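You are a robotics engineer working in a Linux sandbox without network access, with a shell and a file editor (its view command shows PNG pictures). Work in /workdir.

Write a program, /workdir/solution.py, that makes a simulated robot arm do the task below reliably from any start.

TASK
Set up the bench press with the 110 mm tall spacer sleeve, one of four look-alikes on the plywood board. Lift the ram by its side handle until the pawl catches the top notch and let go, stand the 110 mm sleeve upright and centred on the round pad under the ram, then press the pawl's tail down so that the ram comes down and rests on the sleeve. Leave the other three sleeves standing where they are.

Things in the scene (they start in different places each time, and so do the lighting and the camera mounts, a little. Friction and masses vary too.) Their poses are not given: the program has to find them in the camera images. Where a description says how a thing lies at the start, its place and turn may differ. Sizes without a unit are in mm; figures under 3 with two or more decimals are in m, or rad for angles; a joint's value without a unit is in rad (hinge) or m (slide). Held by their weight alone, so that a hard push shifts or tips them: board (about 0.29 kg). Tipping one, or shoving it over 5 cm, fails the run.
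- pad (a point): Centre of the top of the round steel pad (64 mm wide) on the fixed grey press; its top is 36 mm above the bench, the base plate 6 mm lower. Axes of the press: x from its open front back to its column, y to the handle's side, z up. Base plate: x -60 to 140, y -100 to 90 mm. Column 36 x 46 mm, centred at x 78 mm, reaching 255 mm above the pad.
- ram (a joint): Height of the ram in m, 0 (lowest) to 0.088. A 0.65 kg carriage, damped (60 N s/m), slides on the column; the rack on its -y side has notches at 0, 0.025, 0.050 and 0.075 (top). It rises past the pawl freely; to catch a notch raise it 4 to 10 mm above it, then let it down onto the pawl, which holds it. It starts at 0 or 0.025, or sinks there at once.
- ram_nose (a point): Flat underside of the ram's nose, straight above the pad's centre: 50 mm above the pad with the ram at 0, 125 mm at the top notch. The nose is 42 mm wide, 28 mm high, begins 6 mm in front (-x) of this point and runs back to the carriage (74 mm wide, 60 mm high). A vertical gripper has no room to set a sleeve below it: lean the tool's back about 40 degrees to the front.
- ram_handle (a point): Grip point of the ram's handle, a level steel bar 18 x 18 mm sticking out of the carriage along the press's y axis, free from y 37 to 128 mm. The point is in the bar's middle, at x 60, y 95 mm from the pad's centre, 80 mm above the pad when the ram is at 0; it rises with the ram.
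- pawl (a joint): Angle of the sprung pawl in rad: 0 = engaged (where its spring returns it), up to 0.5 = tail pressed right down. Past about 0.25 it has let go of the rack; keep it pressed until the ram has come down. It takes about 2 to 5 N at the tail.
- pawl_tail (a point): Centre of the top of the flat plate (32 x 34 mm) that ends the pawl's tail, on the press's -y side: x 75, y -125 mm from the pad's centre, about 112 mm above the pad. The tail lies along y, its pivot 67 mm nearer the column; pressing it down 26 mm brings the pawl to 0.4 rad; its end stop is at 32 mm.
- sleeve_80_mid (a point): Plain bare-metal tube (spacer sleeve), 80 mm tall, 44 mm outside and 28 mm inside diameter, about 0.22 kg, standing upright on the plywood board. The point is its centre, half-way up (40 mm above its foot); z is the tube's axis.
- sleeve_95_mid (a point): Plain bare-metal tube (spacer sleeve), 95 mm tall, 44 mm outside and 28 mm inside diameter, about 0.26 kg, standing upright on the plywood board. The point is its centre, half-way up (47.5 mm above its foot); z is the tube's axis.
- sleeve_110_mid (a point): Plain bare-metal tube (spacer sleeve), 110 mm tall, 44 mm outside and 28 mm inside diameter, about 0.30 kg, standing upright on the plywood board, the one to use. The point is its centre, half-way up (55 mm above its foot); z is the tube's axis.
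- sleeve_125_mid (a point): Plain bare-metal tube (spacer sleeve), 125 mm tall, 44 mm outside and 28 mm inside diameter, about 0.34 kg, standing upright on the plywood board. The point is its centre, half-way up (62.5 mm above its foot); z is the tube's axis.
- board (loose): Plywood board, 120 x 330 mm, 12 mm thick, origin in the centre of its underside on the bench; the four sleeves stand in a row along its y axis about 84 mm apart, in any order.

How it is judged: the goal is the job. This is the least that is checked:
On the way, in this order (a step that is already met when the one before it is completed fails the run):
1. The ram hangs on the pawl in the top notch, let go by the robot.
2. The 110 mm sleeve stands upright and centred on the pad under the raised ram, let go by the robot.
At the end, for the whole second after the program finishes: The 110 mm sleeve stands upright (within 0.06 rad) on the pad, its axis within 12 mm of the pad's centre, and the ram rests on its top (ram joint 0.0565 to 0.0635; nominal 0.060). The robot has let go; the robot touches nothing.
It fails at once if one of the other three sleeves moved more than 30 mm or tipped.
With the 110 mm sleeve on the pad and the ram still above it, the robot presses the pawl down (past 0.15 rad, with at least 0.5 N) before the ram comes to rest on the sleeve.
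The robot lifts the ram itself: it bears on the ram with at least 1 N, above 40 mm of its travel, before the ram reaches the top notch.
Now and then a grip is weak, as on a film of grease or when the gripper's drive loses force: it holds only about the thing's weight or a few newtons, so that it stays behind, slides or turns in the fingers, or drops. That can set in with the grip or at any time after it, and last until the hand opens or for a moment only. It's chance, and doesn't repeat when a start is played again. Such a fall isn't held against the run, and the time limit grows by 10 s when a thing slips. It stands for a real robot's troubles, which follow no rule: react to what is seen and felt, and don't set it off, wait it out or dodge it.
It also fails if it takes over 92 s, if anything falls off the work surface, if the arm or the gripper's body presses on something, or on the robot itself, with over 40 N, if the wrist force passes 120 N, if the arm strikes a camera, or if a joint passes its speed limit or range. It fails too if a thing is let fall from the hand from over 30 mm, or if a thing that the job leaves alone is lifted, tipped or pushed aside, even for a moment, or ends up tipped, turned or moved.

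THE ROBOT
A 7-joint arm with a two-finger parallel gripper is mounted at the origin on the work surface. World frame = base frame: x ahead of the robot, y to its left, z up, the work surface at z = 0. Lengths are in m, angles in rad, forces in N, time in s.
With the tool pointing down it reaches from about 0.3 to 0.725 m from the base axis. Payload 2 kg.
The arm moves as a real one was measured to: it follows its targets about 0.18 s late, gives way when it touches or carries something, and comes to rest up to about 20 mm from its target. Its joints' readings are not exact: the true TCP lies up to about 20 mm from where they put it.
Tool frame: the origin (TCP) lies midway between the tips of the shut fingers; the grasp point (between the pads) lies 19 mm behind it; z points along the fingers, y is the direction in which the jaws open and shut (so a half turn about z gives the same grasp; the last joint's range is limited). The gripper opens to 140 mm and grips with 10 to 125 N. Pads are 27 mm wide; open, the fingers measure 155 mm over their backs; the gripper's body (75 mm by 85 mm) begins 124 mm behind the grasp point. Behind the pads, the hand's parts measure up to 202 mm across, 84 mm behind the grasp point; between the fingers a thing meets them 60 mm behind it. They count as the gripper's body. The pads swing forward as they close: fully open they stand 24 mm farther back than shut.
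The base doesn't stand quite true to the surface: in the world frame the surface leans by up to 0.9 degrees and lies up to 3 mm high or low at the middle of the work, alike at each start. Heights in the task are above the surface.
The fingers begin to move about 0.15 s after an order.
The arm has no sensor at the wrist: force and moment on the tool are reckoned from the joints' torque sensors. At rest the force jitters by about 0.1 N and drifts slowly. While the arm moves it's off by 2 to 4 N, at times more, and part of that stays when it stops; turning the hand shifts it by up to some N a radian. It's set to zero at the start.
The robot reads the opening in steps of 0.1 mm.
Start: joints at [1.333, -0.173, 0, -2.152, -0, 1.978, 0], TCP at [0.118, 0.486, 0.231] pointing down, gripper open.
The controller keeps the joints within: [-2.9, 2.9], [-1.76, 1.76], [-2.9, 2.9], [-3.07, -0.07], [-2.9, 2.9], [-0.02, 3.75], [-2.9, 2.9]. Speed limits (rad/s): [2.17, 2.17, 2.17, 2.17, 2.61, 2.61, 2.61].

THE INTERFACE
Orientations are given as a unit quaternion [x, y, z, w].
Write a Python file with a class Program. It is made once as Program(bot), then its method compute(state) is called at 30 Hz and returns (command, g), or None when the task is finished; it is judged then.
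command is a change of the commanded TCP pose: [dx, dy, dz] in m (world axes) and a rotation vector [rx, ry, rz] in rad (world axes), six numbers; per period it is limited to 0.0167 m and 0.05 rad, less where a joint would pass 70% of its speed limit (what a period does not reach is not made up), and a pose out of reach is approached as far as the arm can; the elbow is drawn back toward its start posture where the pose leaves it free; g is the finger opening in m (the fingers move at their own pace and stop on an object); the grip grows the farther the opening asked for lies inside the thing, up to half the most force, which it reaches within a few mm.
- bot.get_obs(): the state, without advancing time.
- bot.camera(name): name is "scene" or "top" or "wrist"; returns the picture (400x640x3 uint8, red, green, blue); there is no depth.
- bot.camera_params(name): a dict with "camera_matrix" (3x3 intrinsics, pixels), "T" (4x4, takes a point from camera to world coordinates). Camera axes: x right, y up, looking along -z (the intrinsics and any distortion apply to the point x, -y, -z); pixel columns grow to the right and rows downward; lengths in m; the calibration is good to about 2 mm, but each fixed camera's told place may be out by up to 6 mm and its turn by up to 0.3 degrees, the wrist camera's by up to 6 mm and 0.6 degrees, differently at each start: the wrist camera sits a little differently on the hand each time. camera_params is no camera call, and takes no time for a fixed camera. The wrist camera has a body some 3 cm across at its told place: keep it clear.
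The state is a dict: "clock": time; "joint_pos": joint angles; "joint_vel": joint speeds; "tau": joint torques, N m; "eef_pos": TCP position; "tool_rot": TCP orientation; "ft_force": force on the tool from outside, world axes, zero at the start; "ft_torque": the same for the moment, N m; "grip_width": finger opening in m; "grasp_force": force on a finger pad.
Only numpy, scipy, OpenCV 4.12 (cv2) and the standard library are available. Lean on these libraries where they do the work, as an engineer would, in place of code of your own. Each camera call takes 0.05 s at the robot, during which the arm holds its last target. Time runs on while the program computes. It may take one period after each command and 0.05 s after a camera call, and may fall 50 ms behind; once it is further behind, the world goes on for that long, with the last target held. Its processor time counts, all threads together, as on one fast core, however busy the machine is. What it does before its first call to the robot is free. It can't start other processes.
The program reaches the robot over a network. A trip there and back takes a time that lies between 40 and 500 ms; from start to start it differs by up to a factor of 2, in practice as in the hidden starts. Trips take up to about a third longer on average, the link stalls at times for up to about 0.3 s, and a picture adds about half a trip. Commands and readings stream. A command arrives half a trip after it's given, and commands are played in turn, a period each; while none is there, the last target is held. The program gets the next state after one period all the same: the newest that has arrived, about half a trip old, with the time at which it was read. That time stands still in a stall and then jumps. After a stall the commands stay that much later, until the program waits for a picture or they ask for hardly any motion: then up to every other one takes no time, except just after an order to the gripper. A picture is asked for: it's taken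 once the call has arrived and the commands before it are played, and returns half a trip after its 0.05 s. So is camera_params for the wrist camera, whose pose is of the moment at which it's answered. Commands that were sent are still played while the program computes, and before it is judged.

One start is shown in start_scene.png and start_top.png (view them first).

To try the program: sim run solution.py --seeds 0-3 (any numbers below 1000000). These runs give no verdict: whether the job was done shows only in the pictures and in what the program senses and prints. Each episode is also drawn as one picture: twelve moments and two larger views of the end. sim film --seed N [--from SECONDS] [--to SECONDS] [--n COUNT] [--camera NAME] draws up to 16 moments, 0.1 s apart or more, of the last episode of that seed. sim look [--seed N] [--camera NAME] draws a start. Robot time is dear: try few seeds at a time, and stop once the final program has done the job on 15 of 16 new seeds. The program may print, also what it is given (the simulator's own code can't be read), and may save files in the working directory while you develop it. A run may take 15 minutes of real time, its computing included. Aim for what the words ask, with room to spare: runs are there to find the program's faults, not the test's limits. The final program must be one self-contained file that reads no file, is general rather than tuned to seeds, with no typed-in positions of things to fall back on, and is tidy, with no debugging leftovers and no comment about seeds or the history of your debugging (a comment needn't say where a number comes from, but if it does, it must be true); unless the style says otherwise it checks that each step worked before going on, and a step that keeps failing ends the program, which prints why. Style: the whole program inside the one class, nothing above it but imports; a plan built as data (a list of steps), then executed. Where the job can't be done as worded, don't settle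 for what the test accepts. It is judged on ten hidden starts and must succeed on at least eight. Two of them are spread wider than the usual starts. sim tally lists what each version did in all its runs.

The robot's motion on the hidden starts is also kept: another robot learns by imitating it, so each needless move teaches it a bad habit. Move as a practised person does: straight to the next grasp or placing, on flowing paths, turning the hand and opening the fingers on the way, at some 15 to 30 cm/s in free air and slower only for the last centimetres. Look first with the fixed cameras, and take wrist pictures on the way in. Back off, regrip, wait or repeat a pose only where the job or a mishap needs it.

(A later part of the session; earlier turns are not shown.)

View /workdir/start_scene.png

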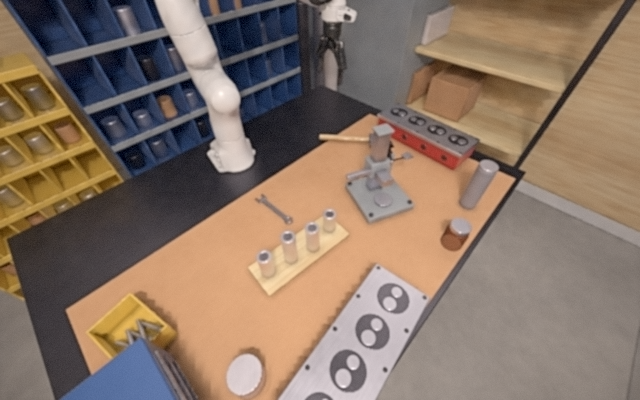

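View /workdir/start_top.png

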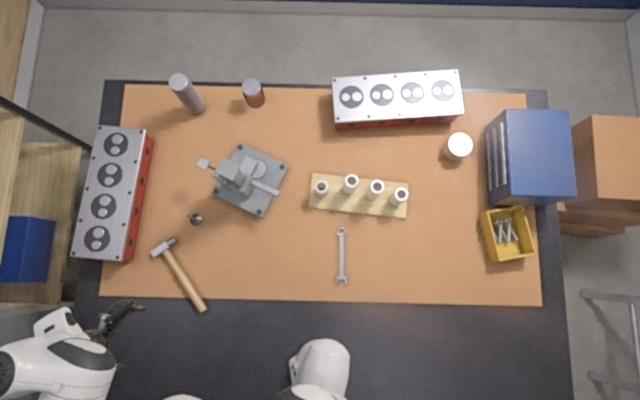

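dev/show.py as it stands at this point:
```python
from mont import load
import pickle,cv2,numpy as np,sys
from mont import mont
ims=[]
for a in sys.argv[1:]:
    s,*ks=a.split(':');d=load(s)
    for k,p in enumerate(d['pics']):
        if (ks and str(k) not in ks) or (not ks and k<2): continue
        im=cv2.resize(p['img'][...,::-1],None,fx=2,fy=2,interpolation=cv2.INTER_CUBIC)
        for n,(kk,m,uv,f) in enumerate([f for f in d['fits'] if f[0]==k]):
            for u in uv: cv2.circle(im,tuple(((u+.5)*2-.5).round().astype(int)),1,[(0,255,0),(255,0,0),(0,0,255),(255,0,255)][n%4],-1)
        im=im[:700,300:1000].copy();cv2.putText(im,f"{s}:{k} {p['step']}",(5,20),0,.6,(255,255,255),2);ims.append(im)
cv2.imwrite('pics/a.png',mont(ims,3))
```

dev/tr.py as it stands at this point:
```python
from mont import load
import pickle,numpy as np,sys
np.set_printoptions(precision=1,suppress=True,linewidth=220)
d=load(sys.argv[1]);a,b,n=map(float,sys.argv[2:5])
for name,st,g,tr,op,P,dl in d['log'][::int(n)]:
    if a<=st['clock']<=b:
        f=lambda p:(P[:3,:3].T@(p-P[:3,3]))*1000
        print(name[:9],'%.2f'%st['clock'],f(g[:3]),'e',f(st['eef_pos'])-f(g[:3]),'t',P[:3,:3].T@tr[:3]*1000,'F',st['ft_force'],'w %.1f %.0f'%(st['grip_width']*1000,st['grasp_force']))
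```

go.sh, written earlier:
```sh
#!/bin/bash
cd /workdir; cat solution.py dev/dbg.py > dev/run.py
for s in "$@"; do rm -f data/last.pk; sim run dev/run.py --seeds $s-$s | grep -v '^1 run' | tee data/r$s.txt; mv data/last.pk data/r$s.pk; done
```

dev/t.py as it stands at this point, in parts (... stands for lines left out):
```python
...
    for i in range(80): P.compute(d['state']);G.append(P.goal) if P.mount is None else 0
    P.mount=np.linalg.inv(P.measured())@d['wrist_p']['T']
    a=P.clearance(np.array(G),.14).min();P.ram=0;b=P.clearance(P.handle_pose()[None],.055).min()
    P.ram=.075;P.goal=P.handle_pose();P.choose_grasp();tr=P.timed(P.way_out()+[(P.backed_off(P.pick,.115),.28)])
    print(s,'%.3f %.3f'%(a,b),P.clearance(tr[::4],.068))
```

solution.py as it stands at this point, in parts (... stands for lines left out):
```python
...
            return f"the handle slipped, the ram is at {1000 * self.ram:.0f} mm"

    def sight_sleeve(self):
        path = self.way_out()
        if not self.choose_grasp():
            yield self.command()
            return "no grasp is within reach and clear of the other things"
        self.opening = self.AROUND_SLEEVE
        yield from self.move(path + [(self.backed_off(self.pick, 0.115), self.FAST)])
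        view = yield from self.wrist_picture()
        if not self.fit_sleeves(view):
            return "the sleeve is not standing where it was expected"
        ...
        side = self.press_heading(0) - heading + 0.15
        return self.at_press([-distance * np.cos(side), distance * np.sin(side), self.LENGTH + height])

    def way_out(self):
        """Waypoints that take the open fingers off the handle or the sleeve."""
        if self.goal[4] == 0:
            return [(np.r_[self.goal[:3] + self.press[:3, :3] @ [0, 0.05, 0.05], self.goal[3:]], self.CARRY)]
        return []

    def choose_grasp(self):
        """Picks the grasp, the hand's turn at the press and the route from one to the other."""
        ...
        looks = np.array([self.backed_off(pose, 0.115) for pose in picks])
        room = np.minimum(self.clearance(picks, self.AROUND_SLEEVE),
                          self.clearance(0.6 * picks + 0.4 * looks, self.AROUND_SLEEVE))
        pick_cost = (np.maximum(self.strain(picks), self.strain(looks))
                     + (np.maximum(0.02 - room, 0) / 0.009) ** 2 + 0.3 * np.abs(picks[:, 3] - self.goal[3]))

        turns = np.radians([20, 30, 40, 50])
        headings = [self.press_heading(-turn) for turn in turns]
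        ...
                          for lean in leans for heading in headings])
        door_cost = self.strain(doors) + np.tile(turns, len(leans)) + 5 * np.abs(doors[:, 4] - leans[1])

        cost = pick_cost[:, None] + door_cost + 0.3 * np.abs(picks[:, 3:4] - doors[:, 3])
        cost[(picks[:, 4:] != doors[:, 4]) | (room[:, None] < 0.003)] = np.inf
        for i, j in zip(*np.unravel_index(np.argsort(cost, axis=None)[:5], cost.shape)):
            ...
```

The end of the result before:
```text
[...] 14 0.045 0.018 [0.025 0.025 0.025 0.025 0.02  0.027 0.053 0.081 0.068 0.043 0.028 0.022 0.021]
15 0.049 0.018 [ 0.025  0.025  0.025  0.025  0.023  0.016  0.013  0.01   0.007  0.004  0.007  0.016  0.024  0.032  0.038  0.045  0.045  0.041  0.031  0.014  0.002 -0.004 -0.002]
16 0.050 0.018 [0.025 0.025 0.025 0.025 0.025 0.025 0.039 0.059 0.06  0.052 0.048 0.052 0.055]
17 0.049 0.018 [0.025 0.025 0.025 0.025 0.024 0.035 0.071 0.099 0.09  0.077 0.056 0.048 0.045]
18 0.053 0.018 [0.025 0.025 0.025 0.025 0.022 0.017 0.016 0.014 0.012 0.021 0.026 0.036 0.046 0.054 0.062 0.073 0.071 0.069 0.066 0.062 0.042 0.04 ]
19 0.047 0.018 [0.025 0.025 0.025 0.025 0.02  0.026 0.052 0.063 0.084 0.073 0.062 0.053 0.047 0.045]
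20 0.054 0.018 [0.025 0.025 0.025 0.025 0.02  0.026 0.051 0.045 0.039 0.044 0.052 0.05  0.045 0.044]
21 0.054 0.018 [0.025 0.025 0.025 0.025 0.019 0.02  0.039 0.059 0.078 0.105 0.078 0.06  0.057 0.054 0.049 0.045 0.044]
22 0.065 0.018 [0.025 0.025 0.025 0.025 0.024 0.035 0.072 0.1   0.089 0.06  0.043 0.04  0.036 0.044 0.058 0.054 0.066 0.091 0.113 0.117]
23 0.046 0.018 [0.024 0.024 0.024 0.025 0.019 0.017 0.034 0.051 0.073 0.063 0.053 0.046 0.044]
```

```bash
cd /workdir; python3 - <<'E'
s=open('solution.py').read()
def rep(a,b):
    global s
    assert s.count(a)==1,a
    s=s.replace(a,b)
rep("""        pick_cost = (np.maximum(self.strain(picks), self.strain(looks))
                     + (np.maximum(0.02 - room, 0) / 0.009) ** 2 + 0.3 * np.abs(picks[:, 3] - self.goal[3]))
""","""        blind_room = self.clearance(looks, self.AROUND_SLEEVE)      # reached before the wrist picture
        pick_cost = (np.maximum(self.strain(picks), self.strain(looks)) + 0.5 * np.abs(picks[:, 3] - self.goal[3])
                     + (np.maximum(0.02 - room, 0) / 0.009) ** 2 + (np.maximum(0.035 - blind_room, 0) / 0.012) ** 2)
""")
rep("+ 0.3 * np.abs(picks[:, 3:4] - doors[:, 3])","+ 0.5 * np.abs(picks[:, 3:4] - doors[:, 3])")
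rep("""        path = self.way_out()
""","")
rep("""        yield from self.move(path + [(self.backed_off(self.pick, 0.115), self.FAST)])
""","""        yield from self.move(self.way_over(self.backed_off(self.pick, 0.115)))
""")
rep('''    def way_out(self):
        """Waypoints that take the open fingers off the handle or the sleeve."""
        if self.goal[4] == 0:
            return [(np.r_[self.goal[:3] + self.press[:3, :3] @ [0, 0.05, 0.05], self.goal[3:]], self.CARRY)]
        return []
''','''    def way_over(self, end):
        """Waypoints off the handle or the sleeve and on to end, arched as far as is needed to stay clear."""
        off = self.backed_off(self.goal, 0.06 if self.goal[4] == 0 else 0.10)
        if self.goal[4] == 0:
            off[:3] += 0.05 * self.press[:3, 1]
        for arch in np.arange(0, 0.13, 0.02):
            middle = (off + end) / 2 + [0, 0, arch, 0, 0]
            samples = np.vstack([np.linspace(off, middle, 6)[2:], np.linspace(middle, end, 6)[1:-1]])
            if self.clearance(samples, self.AROUND_SLEEVE).min() > 0.025:
                break
        return [(off, self.CARRY), (middle, self.FAST), (end, self.FAST)]
''')
open('solution.py','w').write(s)
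E
sed -i 's/P.way_out()+\[(P.backed_off(P.pick,.115),.28)\]/P.way_over(P.backed_off(P.pick,.115))/; s/P.clearance(tr\[::4\],.068))/P.clearance(tr[20::4],.068).min().round(3),np.degrees(P.pick[3:]),P.clearance(P.pick[None],.068),tr[:,2].max().round(2))/' dev/t.py; python3 dev/t.py | grep -v Could;  dev/go.sh 0; python3 dev/show.py 0; python3 dev/tr.py 0 3 60 5
```

View /workdir/pics/a.png

```text
0 0.049 0.018 0.024 [ 92.572 -40.   ] [0.021] 0.22
1 0.048 0.018 0.023 [ 74.888 -40.   ] [0.022] 0.22
2 0.049 0.018 0.025 [100.059 -40.   ] [0.021] 0.22
3 0.049 0.018 0.025 [ 14.813 -40.   ] [0.017] 0.22
4 0.049 0.018 0.024 [ 75.564 -40.   ] [0.022] 0.22
5 0.053 0.018 0.025 [ 61.227 -40.   ] [0.022] 0.21
6 0.049 0.018 0.024 [ 68.437 -40.   ] [0.034] 0.22
7 0.050 0.018 0.025 [ 71.599 -40.   ] [0.035] 0.22
8 0.045 0.018 0.024 [ 74.125 -40.   ] [0.021] 0.23
9 0.049 0.018 0.025 [ 55.873 -40.   ] [0.027] 0.22
10 0.048 0.018 0.025 [ 92.86 -35.  ] [0.014] 0.22
11 0.034 0.018 0.023 [ 80.493 -40.   ] [0.022] 0.24
12 0.045 0.018 0.025 [ 86.989 -40.   ] [0.021] 0.2
13 0.049 0.018 0.026 [ 64.565 -40.   ] [0.037] 0.22
14 0.045 0.018 0.028 [-37.428 -35.   ] [0.021] 0.23
15 0.049 0.018 0.028 [-36.977 -40.   ] [0.015] 0.23
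16 0.050 0.018 0.025 [ 24.203 -40.   ] [0.017] 0.21
17 0.049 0.018 0.026 [ 83.328 -40.   ] [0.02] 0.22
18 0.053 0.018 0.029 [-69.829 -40.   ] [0.021] 0.22
19 0.047 0.018 0.023 [ 67.005 -40.   ] [0.02] 0.21
20 0.054 0.018 0.024 [ 84.895 -40.   ] [0.022] 0.2
21 0.054 0.018 0.025 [ 65.37 -40.  ] [0.02] 0.2
22 0.065 0.018 0.026 [ 74.617 -40.   ] [0.046] 0.2
23 0.046 0.018 0.026 [ 83.659 -40.   ] [0.021] 0.22
seed 0: ran (38.51 s, 1.77 s of it while the program computed)
  peaks (forces smoothed over 0.04 s; joint_speed as a share of its limit): {'wrist_N': 15.46, 'joint_speed': 0.71}
  printed:
    0.0 survey the bench
       press d [ 1.5 -1.5 -1. ] rot [ 0.2  0.2 -1.4] ram 0.025 m [0.48, 0.51]
       press d [-3.   3.3  1.2] rot [0.2 0.1 0.6] ram 0.025 m [0.46, 0.51]
    0.6 sight the handle
       press d [18.5 -6.8  3.4] rot [-0.7 -1.6 -0.8] ram 0.025 m [0.35, 0.4, 0.36, 0.35]
    4.1 grip the handle
    7.0 hang the ram on the top notch
       press d [-2.6  1.5 -0.4] rot [ 0.  -0.3 -0.2] ram 0.075 m [0.22, 0.27, 0.33, 0.42]
    10.6 sight the sleeve
       ring d [-0.8  3.2 -1.4] onpress [-35.2 322.2  77.2] m 0.70
    13.2 grip the sleeve
    15.9 carry the sleeve to the press
       ring d [ 0.3 -0.4  0.9] onpress [-49.7  58.5 128.2] m 0.64
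       press d [ -9.4  -5.7 -10.1] rot [ 0.3  0.5 -0.3] ram 0.075 m [0.4]
    18.8 stand the sleeve on the pad
       press d [-2.2  2.3  4.2] rot [-0.1  0.2  0.3] ram 0.075 m [0.46]
       ring d [-1.7  0.4 -0. ] onpress [  1.8   0.3 110. ] m 0.59
    23.6 sight the pawl
       press d [ 1.5 -6.6  0.5] rot [-0.1 -0.6  0.3] ram 0.075 m [0.39]
    26.9 trip the pawl
       press d [3.7 4.6 1.5] rot [-0.2  0.  -0.2] ram 0.075 m [0.27, 0.29, 0.3, 0.33, 0.33]
    Could not trip the pawl: the ram is at 75 mm.
    31.8 trip the pawl
       press d [-1.6 -0.1  4.3] rot [0.3 0.  0.1] ram 0.06 m [0.25, 0.27, 0.27, 0.31, 0.32]
    Done: the ram rests on the 110 mm sleeve.
seed 0 drawn, picture: /workdir/pics/film_28_0.png
sight the 3.16 [ 62.  109.8 192.2] e [113.6   6.8  16.5] t [2.7 3.8 1.3] F [-1.1 -0.9 -1. ] w 139.9 0
sight the 3.33 [ 60.5 109.8 192. ] e [68.2 10.5 11.2] t [2.7 2.9 1.1] F [-1.   0.7 -0.4] w 139.9 0
sight the 3.48 [ 60.5 109.8 192. ] e [33.3 11.4  4.5] t [2.7 2.9 1.1] F [-1.   1.1  0.5] w 139.9 0
grip the  4.57 [ 72.  110.6 186. ] e [8.1 9.1 2. ] t [-0.8 -0.8  2.5] F [-0.8  0.7 -1.3] w 139.9 0
grip the  4.73 [ 66.9 104.4 158.7] e [13.3 15.2 29.4] t [-2.6 -2.8  3.1] F [-0.9  0.6 -1.5] w 139.9 0
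grip the  4.90 [ 61.1  97.5 127.5] e [19.3 20.4 61.6] t [-3.6 -3.4  3.4] F [-1.2  0.2 -1.6] w 109.3 0
grip the  5.05 [ 59.2  95.  107.8] e [17.6 17.5 76.7] t [-4.4 -3.5  3.7] F [-1.1 -0.2  0.6] w 71.9 0
grip the  5.22 [59.6 95.  94.4] e [ 7.9  7.8 66.7] t [-4.3 -3.2  3.5] F [-0.5 -0.3  2.2] w 55.1 0
grip the  5.41 [59.9 95.  81.6] e [ 0.6  1.3 44.3] t [-4.1 -2.9  3.3] F [ 0.2  0.4 -0.4] w 55.1 0
grip the  5.57 [60. 95. 77.] e [-2.1  0.3 28. ] t [-3.9 -3.1  3.2] F [-0.  -0.  -1.2] w 55.1 0
grip the  5.73 [60. 95. 77.] e [-2.7  0.7 15.5] t [-3.3 -3.3  3.1] F [ 0.7 -0.8  0.1] w 55.1 0
grip the  5.89 [60. 95. 77.] e [-2.1  1.2  7. ] t [-2.8 -3.6  2.5] F [ 0.8  0.5 -1.1] w 55.1 0
grip the  6.07 [60. 95. 77.] e [-1.6  1.3  3.4] t [-2.6 -4.   1.3] F [ 0.4  0.7 -0.8] w 55.1 0
grip the  6.24 [60. 95. 77.] e [-1.8  0.7  3. ] t [-2.1 -4.2  0.7] F [ 0.5  0.5 -1.2] w 55.1 0
grip the  6.39 [60. 95. 77.] e [-1.7  0.2  2.3] t [-1.7 -4.1  0.4] F [ 0.9  0.5 -0.9] w 55.1 0
grip the  6.58 [60. 95. 77.] e [-1.3 -0.3  1.1] t [-1.7 -4.1  0.4] F [ 0.4  0.7 -0.6] w 55.1 0
grip the  6.73 [60. 95. 77.] e [-1.  -0.4  0.2] t [-1.7 -4.1  0.4] F [ 0.5  1.1 -0.7] w 55.1 0
grip the  6.88 [60. 95. 77.] e [-0.5 -0.4 -0.2] t [-1.7 -4.1  0.4] F [-16.1   5.2  12.7] w 30.8 10
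hang the  7.04 [60.2 95.  78.3] e [ 6.9 -0.5 -1. ] t [-1.7 -4.1  0.3] F [-6.7 -1.3  1.2] w 16.6 63
hang the  7.22 [62.7 94.9 92.8] e [  4.5  -0.3 -15.6] t [-1.7 -4.1  0.3] F [-5.2  0.8  2.9] w 16.6 63
hang the  7.40 [ 66.   94.7 112.3] e [  1.2  -0.1 -35.1] t [-1.7 -4.1  0.4] F [-5.   0.4  2.6] w 16.6 63
hang the  7.57 [ 67.3  94.6 125.5] e [ -0.2  -0.2 -48. ] t [-1.7 -4.1  1. ] F [-3.1  0.1 -5. ] w 16.6 62
hang the  7.73 [ 67.1  94.6 133.3] e [ -0.1  -0.4 -54.5] t [-1.7 -4.1  1.8] F [ -1.6  -0.5 -11.3] w 16.6 62
hang the  7.89 [ 67.1  94.6 135.6] e [ -0.2  -0.3 -49.6] t [-1.8 -4.1  2.8] F [  1.7  -0.5 -13.6] w 16.6 61
hang the  8.07 [ 67.1  94.6 135.6] e [ -0.5  -0.1 -39. ] t [-1.8 -4.1  5.3] F [  2.2   0.1 -13.3] w 16.4 62
hang the  8.22 [ 67.1  94.6 135.6] e [ -0.6   0.1 -31.3] t [-2.  -4.1 11.2] F [  0.4  -0.7 -11. ] w 16.4 62
hang the  8.39 [ 67.1  94.6 135.6] e [ -0.8   0.2 -25. ] t [-2.1 -4.1 17.7] F [-0.1 -1.5 -9.7] w 16.4 62
hang the  8.53 [ 67.1  94.6 135.6] e [ -0.9   0.3 -22.5] t [-2.2 -4.1 20.9] F [  0.8  -1.  -10.6] w 16.4 62
hang the  8.73 [ 67.1  94.6 135.6] e [ -1.    0.5 -17.4] t [-2.3 -4.1 22.9] F [  0.5  -1.2 -11.9] w 16.4 62
hang the  8.90 [ 67.1  94.6 135.6] e [ -1.1   0.6 -12.9] t [-2.3 -4.1 24.9] F [ -0.3  -1.1 -11.1] w 16.4 62
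hang the  9.07 [ 67.1  94.6 135.6] e [-1.2  0.7 -7.7] t [-2.3 -4.1 24.9] F [-1.8 -2.9 -9.1] w 16.4 63
hang the  9.22 [ 67.1  94.6 135.6] e [-1.3  0.8 -3.3] t [-2.3 -4.1 24.9] F [-1.2 -2.2 -8.6] w 16.4 62
hang the  9.39 [ 67.1  94.6 135.1] e [-1.4  0.8 -0.5] t [-2.3 -4.1 24.9] F [-0.3 -1.4 -8.2] w 16.4 62
hang the  9.55 [ 67.2  94.6 129. ] e [-1.5  0.9  6.3] t [-2.3 -4.1 24.9] F [-0.4 -1.9 -8.2] w 16.4 62
hang the  9.73 [ 67.3  94.6 124.7] e [-1.7  0.9 10.8] t [-2.3 -4.1 24.9] F [-0.5 -2.1 -8.1] w 16.4 62
hang the  9.89 [ 67.3  94.6 124.6] e [-1.7  0.9 10.9] t [-2.3 -4.1 24.9] F [-0.6 -2.2 -7.9] w 16.4 62
hang the  10.07 [ 67.3  94.6 124.6] e [-1.6  0.9 10.9] t [-2.3 -4.1 24.9] F [ 0.2 -1.9 -7.8] w 16.4 62
sight the 10.23 [ 63.4  95.  125.4] e [-1.7  0.9 10.8] t [-2.2 -3.7 22.8] F [ 0.7 -1.8 -7.8] w 16.4 62
sight the 10.99 [ 63.3  97.6 128.5] e [-2.5 -6.3 14.9] t [-1.1 -2.1 15.3] F [-0.6  0.8 -0.1] w 90.0 0
sight the 11.15 [ 62.8 112.2 146.1] e [ -2.  -21.   -2.8] t [-0.6 -1.5 12.3] F [-0.7  0.7 -0.3] w 90.0 0
sight the 11.33 [ 61.3 134.  170.2] e [ -0.6 -42.5 -26.9] t [-0.2 -1.5  9.5] F [-1.2  0.9 -0.6] w 68.0 0
sight the 11.50 [ 51.1 164.3 178. ] e [  7.4 -68.1 -33.7] t [ 0.7 -0.3  6.5] F [-0.4  1.8 -1.9] w 68.0 0
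sight the 11.67 [ 31.5 203.4 167.9] e [ 26.6 -91.7 -11.3] t [1.4 0.2 6. ] F [-0.   1.5 -2. ] w 68.0 0
sight the 11.82 [ 10.9 243.5 155.9] e [  39.2 -108.9   19.3] t [2.1 0.3 6.2] F [ 0.2  3.3 -0.1] w 68.0 0
sight the 11.99 [ -9.7 283.6 144. ] e [  46.9 -107.3   37. ] t [2.5 0.4 6.1] F [-0.1  1.8 -0. ] w 68.0 0
sight the 12.17 [-30.3 323.8 132. ] e [ 54.2 -98.   39.2] t [2.5 0.4 5.8] F [-1.9  0.6 -1.2] w 68.0 0
sight the 12.32 [-48.9 359.8 121.2] e [ 60.4 -95.7  37.8] t [2.4 0.2 5.6] F [-1.1  1.4  0.9] w 68.0 0
sight the 12.47 [-56.1 373.9 117. ] e [ 60.6 -78.1  33.5] t [ 2.  -0.   5.4] F [-0.3  0.7  1.5] w 68.0 0
sight the 12.67 [-56.4 374.4 116.9] e [ 40.1 -37.3  28.6] t [ 1.7 -0.2  5.3] F [-1.7 -0.1  0.9] w 68.0 0
grip the  12.83 [-56.4 374.4 116.9] e [19.3 -4.1 13.9] t [ 1.4 -0.2  6.3] F [-0.5 -2.9  2.9] w 68.0 0
grip the  13.56 [-56.  373.2 114.8] e [-1.4  0.7 -1.9] t [2.  0.1 7.7] F [-4.1 -0.4  1.7] w 68.0 0
grip the  13.72 [-53.5 366.4 103.1] e [-3.9  7.4 10. ] t [2.3 0.2 8.4] F [-3.6 -0.7  1.4] w 68.0 0
grip the  13.89 [-49.9 356.6  86.3] e [-7.1 16.1 27.1] t [2.4 0.6 9. ] F [-3.   0.2  2.6] w 68.0 0
grip the  14.03 [-46.3 347.2  70.8] e [-8.6 23.  41.6] t [2.3 1.  9. ] F [-3.1  0.   2.4] w 68.0 0
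grip the  14.22 [-42.9 339.7  60. ] e [-6.9 21.6 44.4] t [1.4 1.9 8.1] F [-3.2 -0.1  3.6] w 68.0 0
grip the  14.36 [-39.4 332.9  51.1] e [-7.4 20.5 40.8] t [0.7 2.7 7.3] F [-1.8 -0.5  2.2] w 68.0 0
grip the  14.56 [-36.  326.1  42.3] e [-7.  17.1 32.5] t [0.2 3.3 6.6] F [-3.  -1.4  1.6] w 68.0 0
grip the  14.71 [-32.6 319.4  33.4] e [-8.3 18.2 30.8] t [-0.2  3.7  5.9] F [-2.5 -0.4  1.2] w 68.0 0
grip the  14.88 [-29.5 313.4  25.7] e [-9.1 18.2 27.7] t [-0.2  3.8  5.4] F [-0.8 -1.5  2.1] w 68.0 0
grip the  15.05 [-28.5 311.3  22.9] e [-7.6 14.2 20.4] t [-0.   3.7  5.2] F [-2.2 -1.4  3.1] w 68.0 0
grip the  15.23 [-28.4 311.3  22.8] e [-4.3  7.2  9.7] t [0.2 3.6 5. ] F [-2.  -1.2  3.2] w 68.0 0
grip the  15.39 [-28.4 311.3  22.8] e [-1.6  2.2  3.1] t [0.4 3.3 4.7] F [-2.2 -1.3  1.6] w 68.0 0
grip the  15.57 [-28.4 311.3  22.8] e [-0.7  0.7  0.5] t [0.5 3.3 4.6] F [-2.4 -1.8  1.5] w 68.0 0
grip the  15.73 [-28.4 311.3  22.8] e [-1.   1.3  0.4] t [0.5 3.3 4.6] F [-1.3 -1.2  1.6] w 68.0 0
grip the  15.89 [-28.4 311.3  22.8] e [-1.   1.4  0.7] t [0.5 3.3 4.6] F [-1.9 -0.7  1.4] w 54.0 0
carry the 16.04 [-28.5 311.3  23.4] e [-0.8  2.1  0.5] t [0.8 2.5 4.2] F [-1.7 -0.3  1.4] w 41.3 63
carry the 16.23 [-28.8 311.2  32. ] e [-0.4  2.2 -8.2] t [1.  1.9 4. ] F [-1.7  0.1  1.2] w 41.3 63
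carry the 16.39 [-35.6 307.   48.6] e [  6.4   6.4 -24.9] t [1.2 1.5 3.8] F [-2.1 -0.3  1.6] w 41.3 63
carry the 16.54 [-57.6 292.9  61.3] e [ 28.3  20.3 -37.3] t [1.3 1.1 3.8] F [-1.3  0.4 -1.9] w 41.3 63
carry the 16.73 [-81.7 274.9  71.7] e [ 51.   36.9 -43. ] t [2.  1.3 4.5] F [-2.7  0.5 -3.2] w 41.3 63
carry the 16.88 [-88.6 249.1  76.5] e [ 50.9  57.4 -37.4] t [2.9 1.8 5.9] F [-2.2 -1.5 -1.1] w 41.3 63
carry the 17.03 [-81.6 217.   76.9] e [ 26.2  77.2 -23.7] t [3.1 2.1 6.8] F [-2.7  0.   0.6] w 41.3 63
carry the 17.23 [-73.8 184.6  77.1] e [-3.  87.5 -4.7] t [2.3 2.5 6.6] F [-2.1 -2.1 -0.3] w 41.3 63
carry the 17.36 [-66.  152.2  77.3] e [-15.7  99.7   0.1] t [1.6 2.4 6.4] F [-1.9 -2.6 -0.7] w 41.3 63
carry the 17.55 [-58.2 119.8  77.4] e [-17.1  94.8  -1.7] t [1.3 2.4 6.5] F [-2.8 -1.4 -2.6] w 41.3 63
carry the 17.72 [-50.4  87.5  77.6] e [-16.7  93.2  -3.2] t [1.  2.3 6.6] F [-2.6  1.3 -1. ] w 41.3 63
carry the 17.89 [-43.9  60.5  77.7] e [-15.   86.   -3.1] t [0.7 2.2 6.8] F [-0.9 -0.2 -2.6] w 41.3 63
carry the 18.07 [-42.   52.4  77.7] e [-8.6 60.7 -2.2] t [0.3 2.1 7. ] F [-2.   0.3 -0.5] w 41.3 63
carry the 18.23 [-41.9  52.3  77.7] e [-1.  30.9 -1.5] t [0.1 2.  7. ] F [-3.9 -2.  -1.6] w 41.3 63
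stand the 18.89 [-48.2  43.   88.1] e [ 0.9  0.3 -3.6] t [-0.1  2.   7.9] F [-2.9 -1.  -0.7] w 41.3 63
stand the 19.05 [-47.   42.4  86.9] e [-0.3  0.8 -2.1] t [-0.3  1.9  9.1] F [-2.6 -1.1 -0.9] w 41.3 63
stand the 19.23 [-42.7  40.3  82.4] e [-4.4  3.   2.7] t [-0.5  1.8  9.6] F [-2.7 -0.7 -1. ] w 41.3 63
stand the 19.40 [-37.3  37.6  76.6] e [-9.3  5.9  9.7] t [-0.9  1.7  9.8] F [-3.3 -1.5 -1.7] w 41.3 63
stand the 19.57 [-31.9  34.9  70.9] e [-14.2   8.6  14.3] t [-0.9  1.3  9.9] F [-2.  -0.7 -0.9] w 41.3 63
stand the 19.74 [-26.5  32.   65.5] e [-17.3  10.4  16.4] t [-0.4  0.7  9.9] F [-2.2 -0.5  0.5] w 41.3 63
stand the 19.90 [-21.   27.4  62.8] e [-16.7  13.1  15.1] t [-0.1  0.   9.5] F [-2.2 -0.8 -0. ] w 41.3 63
stand the 20.04 [-15.5  21.3  62.5] e [-15.6  17.4  11. ] t [-0.6 -0.9  8.6] F [-3.   0.5  0.7] w 41.3 63
stand the 20.24 [-9.9 15.1 62.5] e [-15.6  19.1   1.9] t [-0.7 -1.6  8.5] F [-3.  -1.1 -1.2] w 41.3 63
stand the 20.40 [-4.4  8.9 62.5] e [-17.4  19.6  -2.1] t [-0.  -1.9  9.7] F [-2.5 -2.4  0.8] w 41.3 63
stand the 20.54 [ 1.2  2.7 62.5] e [-20.1  20.   -1.7] t [ 0.8 -1.9 10.1] F [-1.  -2.1 -0.5] w 41.3 63
stand the 20.73 [ 6.4 -3.2 62.5] e [-19.1  17.9  -1.4] t [ 1.5 -1.9 10.1] F [-1.1 -0.5 -0.7] w 41.3 63
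stand the 20.89 [ 9.  -6.2 62.5] e [-15.   14.3  -1.2] t [ 1.9 -1.9 10.3] F [-3.2 -1.3 -0.7] w 41.3 63
stand the 21.06 [ 9.2 -6.4 62.5] e [-8.6  8.4 -1.1] t [ 2.2 -2.  10.7] F [-3.6 -1.3 -0.9] w 41.3 63
stand the 21.22 [ 9.2 -6.4 62.5] e [-3.   3.6 -0.9] t [ 2.4 -2.4 10.8] F [-2.9 -0.5  0.7] w 41.3 63
stand the 21.38 [ 9.2 -6.4 62.4] e [ 0.4  1.5 -0.6] t [ 2.2 -2.9 10.9] F [-3.4  0.1  0.8] w 41.3 63
stand the 21.54 [ 9.2 -6.4 59.5] e [1.3 1.2 2.8] t [ 1.7 -3.1 10.9] F [-3.   0.4 -0.3] w 41.3 63
stand the 21.72 [ 9.2 -6.4 54.6] e [1.7 0.7 8. ] t [ 1.2 -3.2 10.9] F [-2.8  0.3 -1. ] w 41.3 63
stand the 21.90 [ 9.2 -6.4 51.7] e [ 1.7  0.5 10.6] t [ 0.8 -3.3 10.9] F [-2.5  0.4 -0.5] w 41.3 63
stand the 22.06 [ 9.2 -6.4 51.5] e [ 1.9  0.1 10.1] t [ 0.4 -3.3 10.8] F [-3.2  0.1  2. ] w 41.3 63
stand the 22.15 [ 9.2 -6.4 51.5] e [ 2.  -0.2 10. ] t [ 0.2 -3.2 10.8] F [-3.3 -0.1  2.6] w 41.3 63
stand the 22.39 [ 9.2 -6.4 51.5] e [ 2.  -0.4 10. ] t [-0.2 -3.2 10.8] F [-3.4  0.1  2.7] w 41.3 63
stand the 22.57 [ 9.2 -6.4 51.5] e [ 2.  -0.4 10. ] t [-0.9 -3.1 10.8] F [-3.3  0.1  2.7] w 41.3 63
stand the 22.70 [ 9.2 -6.4 51.5] e [ 1.9 -0.4 10. ] t [-1.3 -3.  10.8] F [-3.4  0.2  2.5] w 41.3 63
stand the 22.89 [ 9.2 -6.4 51.5] e [ 1.9 -0.4 10.1] t [-1.3 -3.  10.8] F [-3.5  0.6  2.7] w 41.3 63
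stand the 23.07 [ 9.2 -6.4 51.5] e [ 1.8 -0.4 10. ] t [-1.3 -3.  10.8] F [-3.8  0.1  3.2] w 41.3 63
sight the 23.80 [ 6.3 -4.8 47.7] e [ 1.9 -0.5  9. ] t [-2.  -2.9  7.1] F [-3.2  0.3  2. ] w 68.0 0
sight the 23.98 [ 1.9 -1.2 54.3] e [ 6.3 -4.1  2.4] t [-2.4 -2.8  4.4] F [-3.2  0.3  1.9] w 68.0 0
sight the 24.06 [-7.6  6.6 68.5] e [ 15.7 -11.7 -11.9] t [-2.6 -2.8  3.6] F [-3.   0.1  1.6] w 68.0 0
sight the 24.31 [-17.8  14.8  83.6] e [ 24.9 -18.4 -27.9] t [-2.8 -2.8  3.2] F [-2.4 -0.6  2.1] w 68.0 0
sight the 24.48 [-27.9  23.   98.8] e [ 34.  -25.1 -43.6] t [-3.7 -2.7  2.5] F [-2.9 -1.   2.7] w 68.0 0
sight the 24.63 [-38.1  30.3 114. ] e [ 41.2 -31.2 -58.1] t [-4.2 -2.7  2.7] F [-4.   0.7  2.1] w 68.0 0
sight the 24.80 [-49.8  22.1 130.7] e [ 40.5 -19.6 -66.7] t [-3.3 -2.1  3.6] F [-4.2  1.5  1.5] w 68.0 0
sight the 24.98 [-63.1  -5.2 149.1] e [ 42.   15.1 -67.7] t [-2.5 -0.8  4.3] F [-2.9 -0.8  0.7] w 68.0 0
sight the 25.13 [-66.2 -37.8 163. ] e [ 35.3  55.9 -64.1] t [-2.5  1.1  4.6] F [-2.3 -0.4  0.3] w 68.0 0
sight the 25.30 [-48.  -76.7 167.5] e [  8.5 103.4 -49.9] t [-2.8  1.6  4.8] F [-5.  -0.3  1. ] w 68.0 0
sight the 25.46 [ -21.8 -112.1  169.1] e [-25.4 138.1 -32.1] t [-3.1  1.6  4.8] F [-4.1 -2.9  0.7] w 68.0 0
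sight the 25.64 [  17.6 -124.7  168.4] e [-67.9 128.2 -14.5] t [-3.9  1.4  4.8] F [-3.  -1.5  3.7] w 37.3 0
sight the 25.80 [  61.6 -125.   166.7] e [-103.9  102.1  -14.5] t [-4.9  0.8  5.2] F [-4.5 -2.1 -0.3] w 0.7 0
sight the 25.95 [  83.3 -125.   165.8] e [-121.    62.7  -11.7] t [-5.8 -0.6  5.9] F [-1.6 -3.7  3.2] w 0.0 0
sight the 26.15 [  85.  -125.   165.7] e [-95.7  17.5  -7.9] t [-6.  -1.7  6.4] F [-4.5 -1.5  0.6] w 0.0 0
sight the 26.29 [  85.  -125.   165.7] e [-80.4  -1.9  -6.8] t [-6.  -1.7  6.4] F [-4.9 -0.8 -3. ] w 0.0 0
trip the  26.92 [  86.4 -131.1  164.7] e [-18.6  11.3  -3. ] t [-1.9 -4.2  7.2] F [-5.  -2.9  0.3] w 0.0 0
trip the  27.27 [  86.  -129.4  153.6] e [-19.5  11.8   7. ] t [ 5.  -9.2  9.3] F [-4.  -1.3  0.2] w 0.0 0
trip the  27.40 [  85.3 -126.5  135. ] e [-18.4   8.3  26. ] t [  8.1 -11.3  10.4] F [-2.9 -1.9  0.2] w 0.0 0
trip the  27.60 [  85.  -125.1  121.5] e [-13.2   2.   38.5] t [  9.8 -12.1  11.3] F [-4.6 -1.1  1.6] w 0.0 0
trip the  27.77 [  84.9 -125.   112.8] e [-6.7 -2.8 38.2] t [ 11.  -12.1  11.5] F [-5.9 -2.4  1.3] w 0.0 0
trip the  27.93 [  84.9 -125.   104.4] e [-3.8 -1.2 29.2] t [ 11.4 -11.6  11.3] F [-6.5 -0.9  0.7] w 0.0 0
trip the  28.08 [  84.9 -125.    96.5] e [-3.5  0.9 26.2] t [ 12.  -12.2  10.9] F [-4.9 -1.3  5.2] w -0.0 2
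trip the  28.27 [  84.9 -125.    92.2] e [-3.3  1.  25. ] t [ 12.8 -12.5  10.2] F [-5.2 -1.4  2.5] w -0.0 0
trip the  28.40 [  84.9 -125.    91.9] e [-3.   1.5 19.1] t [ 13.3 -12.7   9.4] F [-2.7 -1.2  4.4] w -0.0 1
trip the  28.42 [  84.9 -125.    91.9] e [-3.   1.6 18.3] t [ 13.4 -12.8   9.1] F [-3.2 -1.4  4.1] w -0.0 1
trip the  28.73 [  84.9 -125.    91.9] e [-2.7  4.1  8.7] t [ 14.  -13.9   7.1] F [-2.  -1.   4.2] w -0.0 2
trip the  28.93 [  84.9 -125.    91.9] e [-2.7  4.4  8.1] t [ 14.9 -15.4   4.4] F [-2.5 -0.6  5.2] w -0.0 2
trip the  29.10 [  84.9 -125.    91.9] e [-2.7  4.4  7.8] t [ 15.4 -16.2   3. ] F [-2.6 -1.1  7.3] w -0.0 3
trip the  29.26 [  84.9 -125.    91.9] e [-2.7  4.4  7.8] t [ 15.9 -17.    1.6] F [-2.8 -1.1  7.6] w -0.0 3
trip the  29.43 [  84.9 -125.    91.9] e [-2.7  4.4  7.6] t [ 16.6 -18.1  -0.3] F [-2.8 -1.9  9.3] w 0.0 4
trip the  29.60 [  84.9 -125.    91.9] e [-2.6  4.3  7.5] t [ 17.2 -19.2  -2.1] F [-3.2 -2.3 10. ] w 0.0 4
trip the  29.76 [  84.9 -125.    91.9] e [-2.6  4.3  7.4] t [ 17.7 -19.8  -3.7] F [-3.  -2.2 10.6] w 0.0 4
trip the  29.92 [  84.9 -125.    91.9] e [-2.6  4.3  7.4] t [ 17.8 -19.8  -5.3] F [-3.3 -2.2 11.5] w 0.0 5
trip the  30.10 [  84.9 -125.    91.9] e [-2.5  4.3  7.3] t [ 18.  -19.7  -7. ] F [-3.2 -3.  12.9] w 0.0 5
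trip the  30.15 [  84.9 -125.    94.8] e [-2.5  4.3  4.3] t [ 18.1 -19.7  -7.7] F [-3.2 -3.  13.3] w 0.0 5
trip the  30.41 [  84.9 -125.   111.9] e [ -2.5   4.2 -12.9] t [ 18.2 -19.6  -9.6] F [-3.1 -3.2 14.4] w 0.0 6
trip the  30.59 [  84.9 -125.   131.9] e [ -2.6   4.3 -32.9] t [ 18.5 -19.6 -11.6] F [-3.1 -3.2 15.5] w 0.0 6
trip the  30.77 [  84.9 -125.   151.8] e [ -2.6   4.2 -52.9] t [ 18.6 -19.5 -11.7] F [-3.4 -3.3 15.8] w 0.0 6
trip the  30.90 [  84.9 -125.   165. ] e [ -2.6   4.1 -65.7] t [ 18.7 -19.5 -11.3] F [-3.7 -3.4 12.1] w 0.0 4
trip the  31.08 [  84.9 -125.   165.9] e [ -2.4   3.5 -65.7] t [ 18.8 -19.4 -11. ] F [-2.4 -2.5  4.5] w 0.0 2
trip the  31.26 [  86.9 -118.4  165. ] e [ -2.7   1.  -58.4] t [ 19.  -19.2  -7.7] F [-2.6 -2.7  1. ] w 0.0 1
trip the  32.24 [  86.8 -118.8  162.6] e [ -1.1  -0.9 -24.4] t [ 19.5 -18.7   3.5] F [-5.  -2.1  0.8] w 0.0 0
trip the  32.41 [  86.1 -121.1  149. ] e [ -0.3   1.5 -10.7] t [ 19.7 -18.5   9. ] F [-4.5 -1.5  0. ] w 0.0 0
trip the  32.58 [  85.2 -124.   130.9] e [ 1.6  4.9 12.1] t [ 19.4 -18.6  10.4] F [-4.7 -3.3 -0.2] w 0.0 0
trip the  32.75 [  84.9 -125.   119.2] e [ 1.6  4.7 27.1] t [ 19.5 -18.2  13.5] F [-5.3 -3.2  1.5] w 0.0 0
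trip the  32.92 [  84.9 -125.   110.7] e [ 3.2  5.  31. ] t [ 19.1 -18.6  14. ] F [-6.8 -2.9  2.9] w 0.0 0
trip the  33.08 [  84.9 -125.   102.4] e [ 5.5  6.  27.9] t [ 17.7 -19.6  13.9] F [-4.8 -1.5  2.4] w 0.0 0
trip the  33.26 [  84.9 -125.    94.2] e [ 5.5  5.5 26.1] t [ 15.9 -20.3  13.7] F [-4.8 -2.   2.7] w 0.0 1
trip the  33.42 [  84.9 -125.    88.7] e [ 5.5  5.5 27.1] t [ 14.7 -20.8  13.1] F [-4.8 -1.7  4.2] w 0.0 1
trip the  33.59 [  84.9 -125.    87.9] e [ 5.5  6.  21.9] t [ 13.8 -21.2  12.2] F [-6.3 -2.   3.3] w 0.0 1
trip the  33.74 [  84.9 -125.    87.9] e [ 5.1  6.5 15.5] t [ 12.5 -21.8  11.2] F [-6.3 -1.5  3.4] w 0.0 1
trip the  33.92 [  84.9 -125.    87.9] e [ 4.1  5.7 10.7] t [ 11.3 -22.3   8.9] F [-6.7 -2.9  5.7] w 0.0 1
trip the  34.06 [  84.9 -125.    87.9] e [3.8 5.3 9.8] t [ 10.3 -22.7   6.2] F [-6.5 -2.8  5.2] w 0.0 1
trip the  34.24 [  84.9 -125.    87.9] e [3.4 4.8 9.3] t [  9.4 -23.1   4.3] F [-6.8 -2.7  5.3] w 0.0 1
trip the  34.42 [  84.9 -125.    87.9] e [3.  4.5 7.8] t [  8.5 -23.5   3.1] F [-6.4 -4.   9.2] w 0.0 3
trip the  34.58 [  84.9 -125.    87.9] e [2.9 4.5 7.8] t [  7.7 -23.9   1.4] F [-6.9 -3.8  9.2] w 0.0 3
trip the  34.74 [  84.9 -125.    87.9] e [2.9 4.5 7.8] t [  6.8 -24.3  -0.5] F [-7.1 -3.4  9.6] w 0.0 3
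trip the  34.92 [  84.9 -125.    87.9] e [2.9 4.5 7.7] t [  5.9 -24.7  -2.3] F [-7.2 -3.7 10.4] w 0.0 3
trip the  35.05 [  84.9 -125.    87.9] e [2.9 4.5 7.6] t [  5.2 -25.   -3.5] F [-7.3 -3.6 11.2] w 0.0 4
trip the  35.23 [  84.9 -125.    87.9] e [2.8 4.5 7.5] t [  4.2 -25.4  -5.3] F [-7.5 -3.7 12.2] w 0.0 4
trip the  35.42 [  84.9 -125.    89.2] e [2.8 4.6 6.1] t [  3.3 -25.8  -7.1] F [-7.9 -4.  13.1] w 0.0 4
trip the  35.57 [  84.9 -125.   103.9] e [ 2.8  4.6 -8.7] t [  2.4 -26.2  -8.7] F [-8.1 -4.2 14. ] w 0.0 5
trip the  35.75 [  84.9 -125.   123.9] e [  2.7   4.6 -28.7] t [  1.6 -26.5 -10.3] F [-8.7 -4.4 14.5] w 0.0 5
trip the  35.90 [  84.9 -125.   143.9] e [  2.2   3.9 -48.4] t [  0.7 -26.9 -11.3] F [-8.5 -2.8  8.2] w 0.0 2
trip the  36.08 [  84.9 -125.   161.8] e [ -2.   -0.  -64.5] t [  1.2 -26.7 -11. ] F [-6.4 -1.7  4.4] w 0.0 1
trip the  36.24 [  84.9 -125.   165.9] e [ -7.5  -4.9 -57.6] t [  3.2 -25.6 -10.5] F [-5.1 -0.5  1.5] w -0.0 1
trip the  36.42 [  84.9 -125.   165.9] e [-11.1  -7.8 -39.1] t [  3.2 -25.6 -10.5] F [-6.4 -1.7 -0.7] w 0.0 0
```

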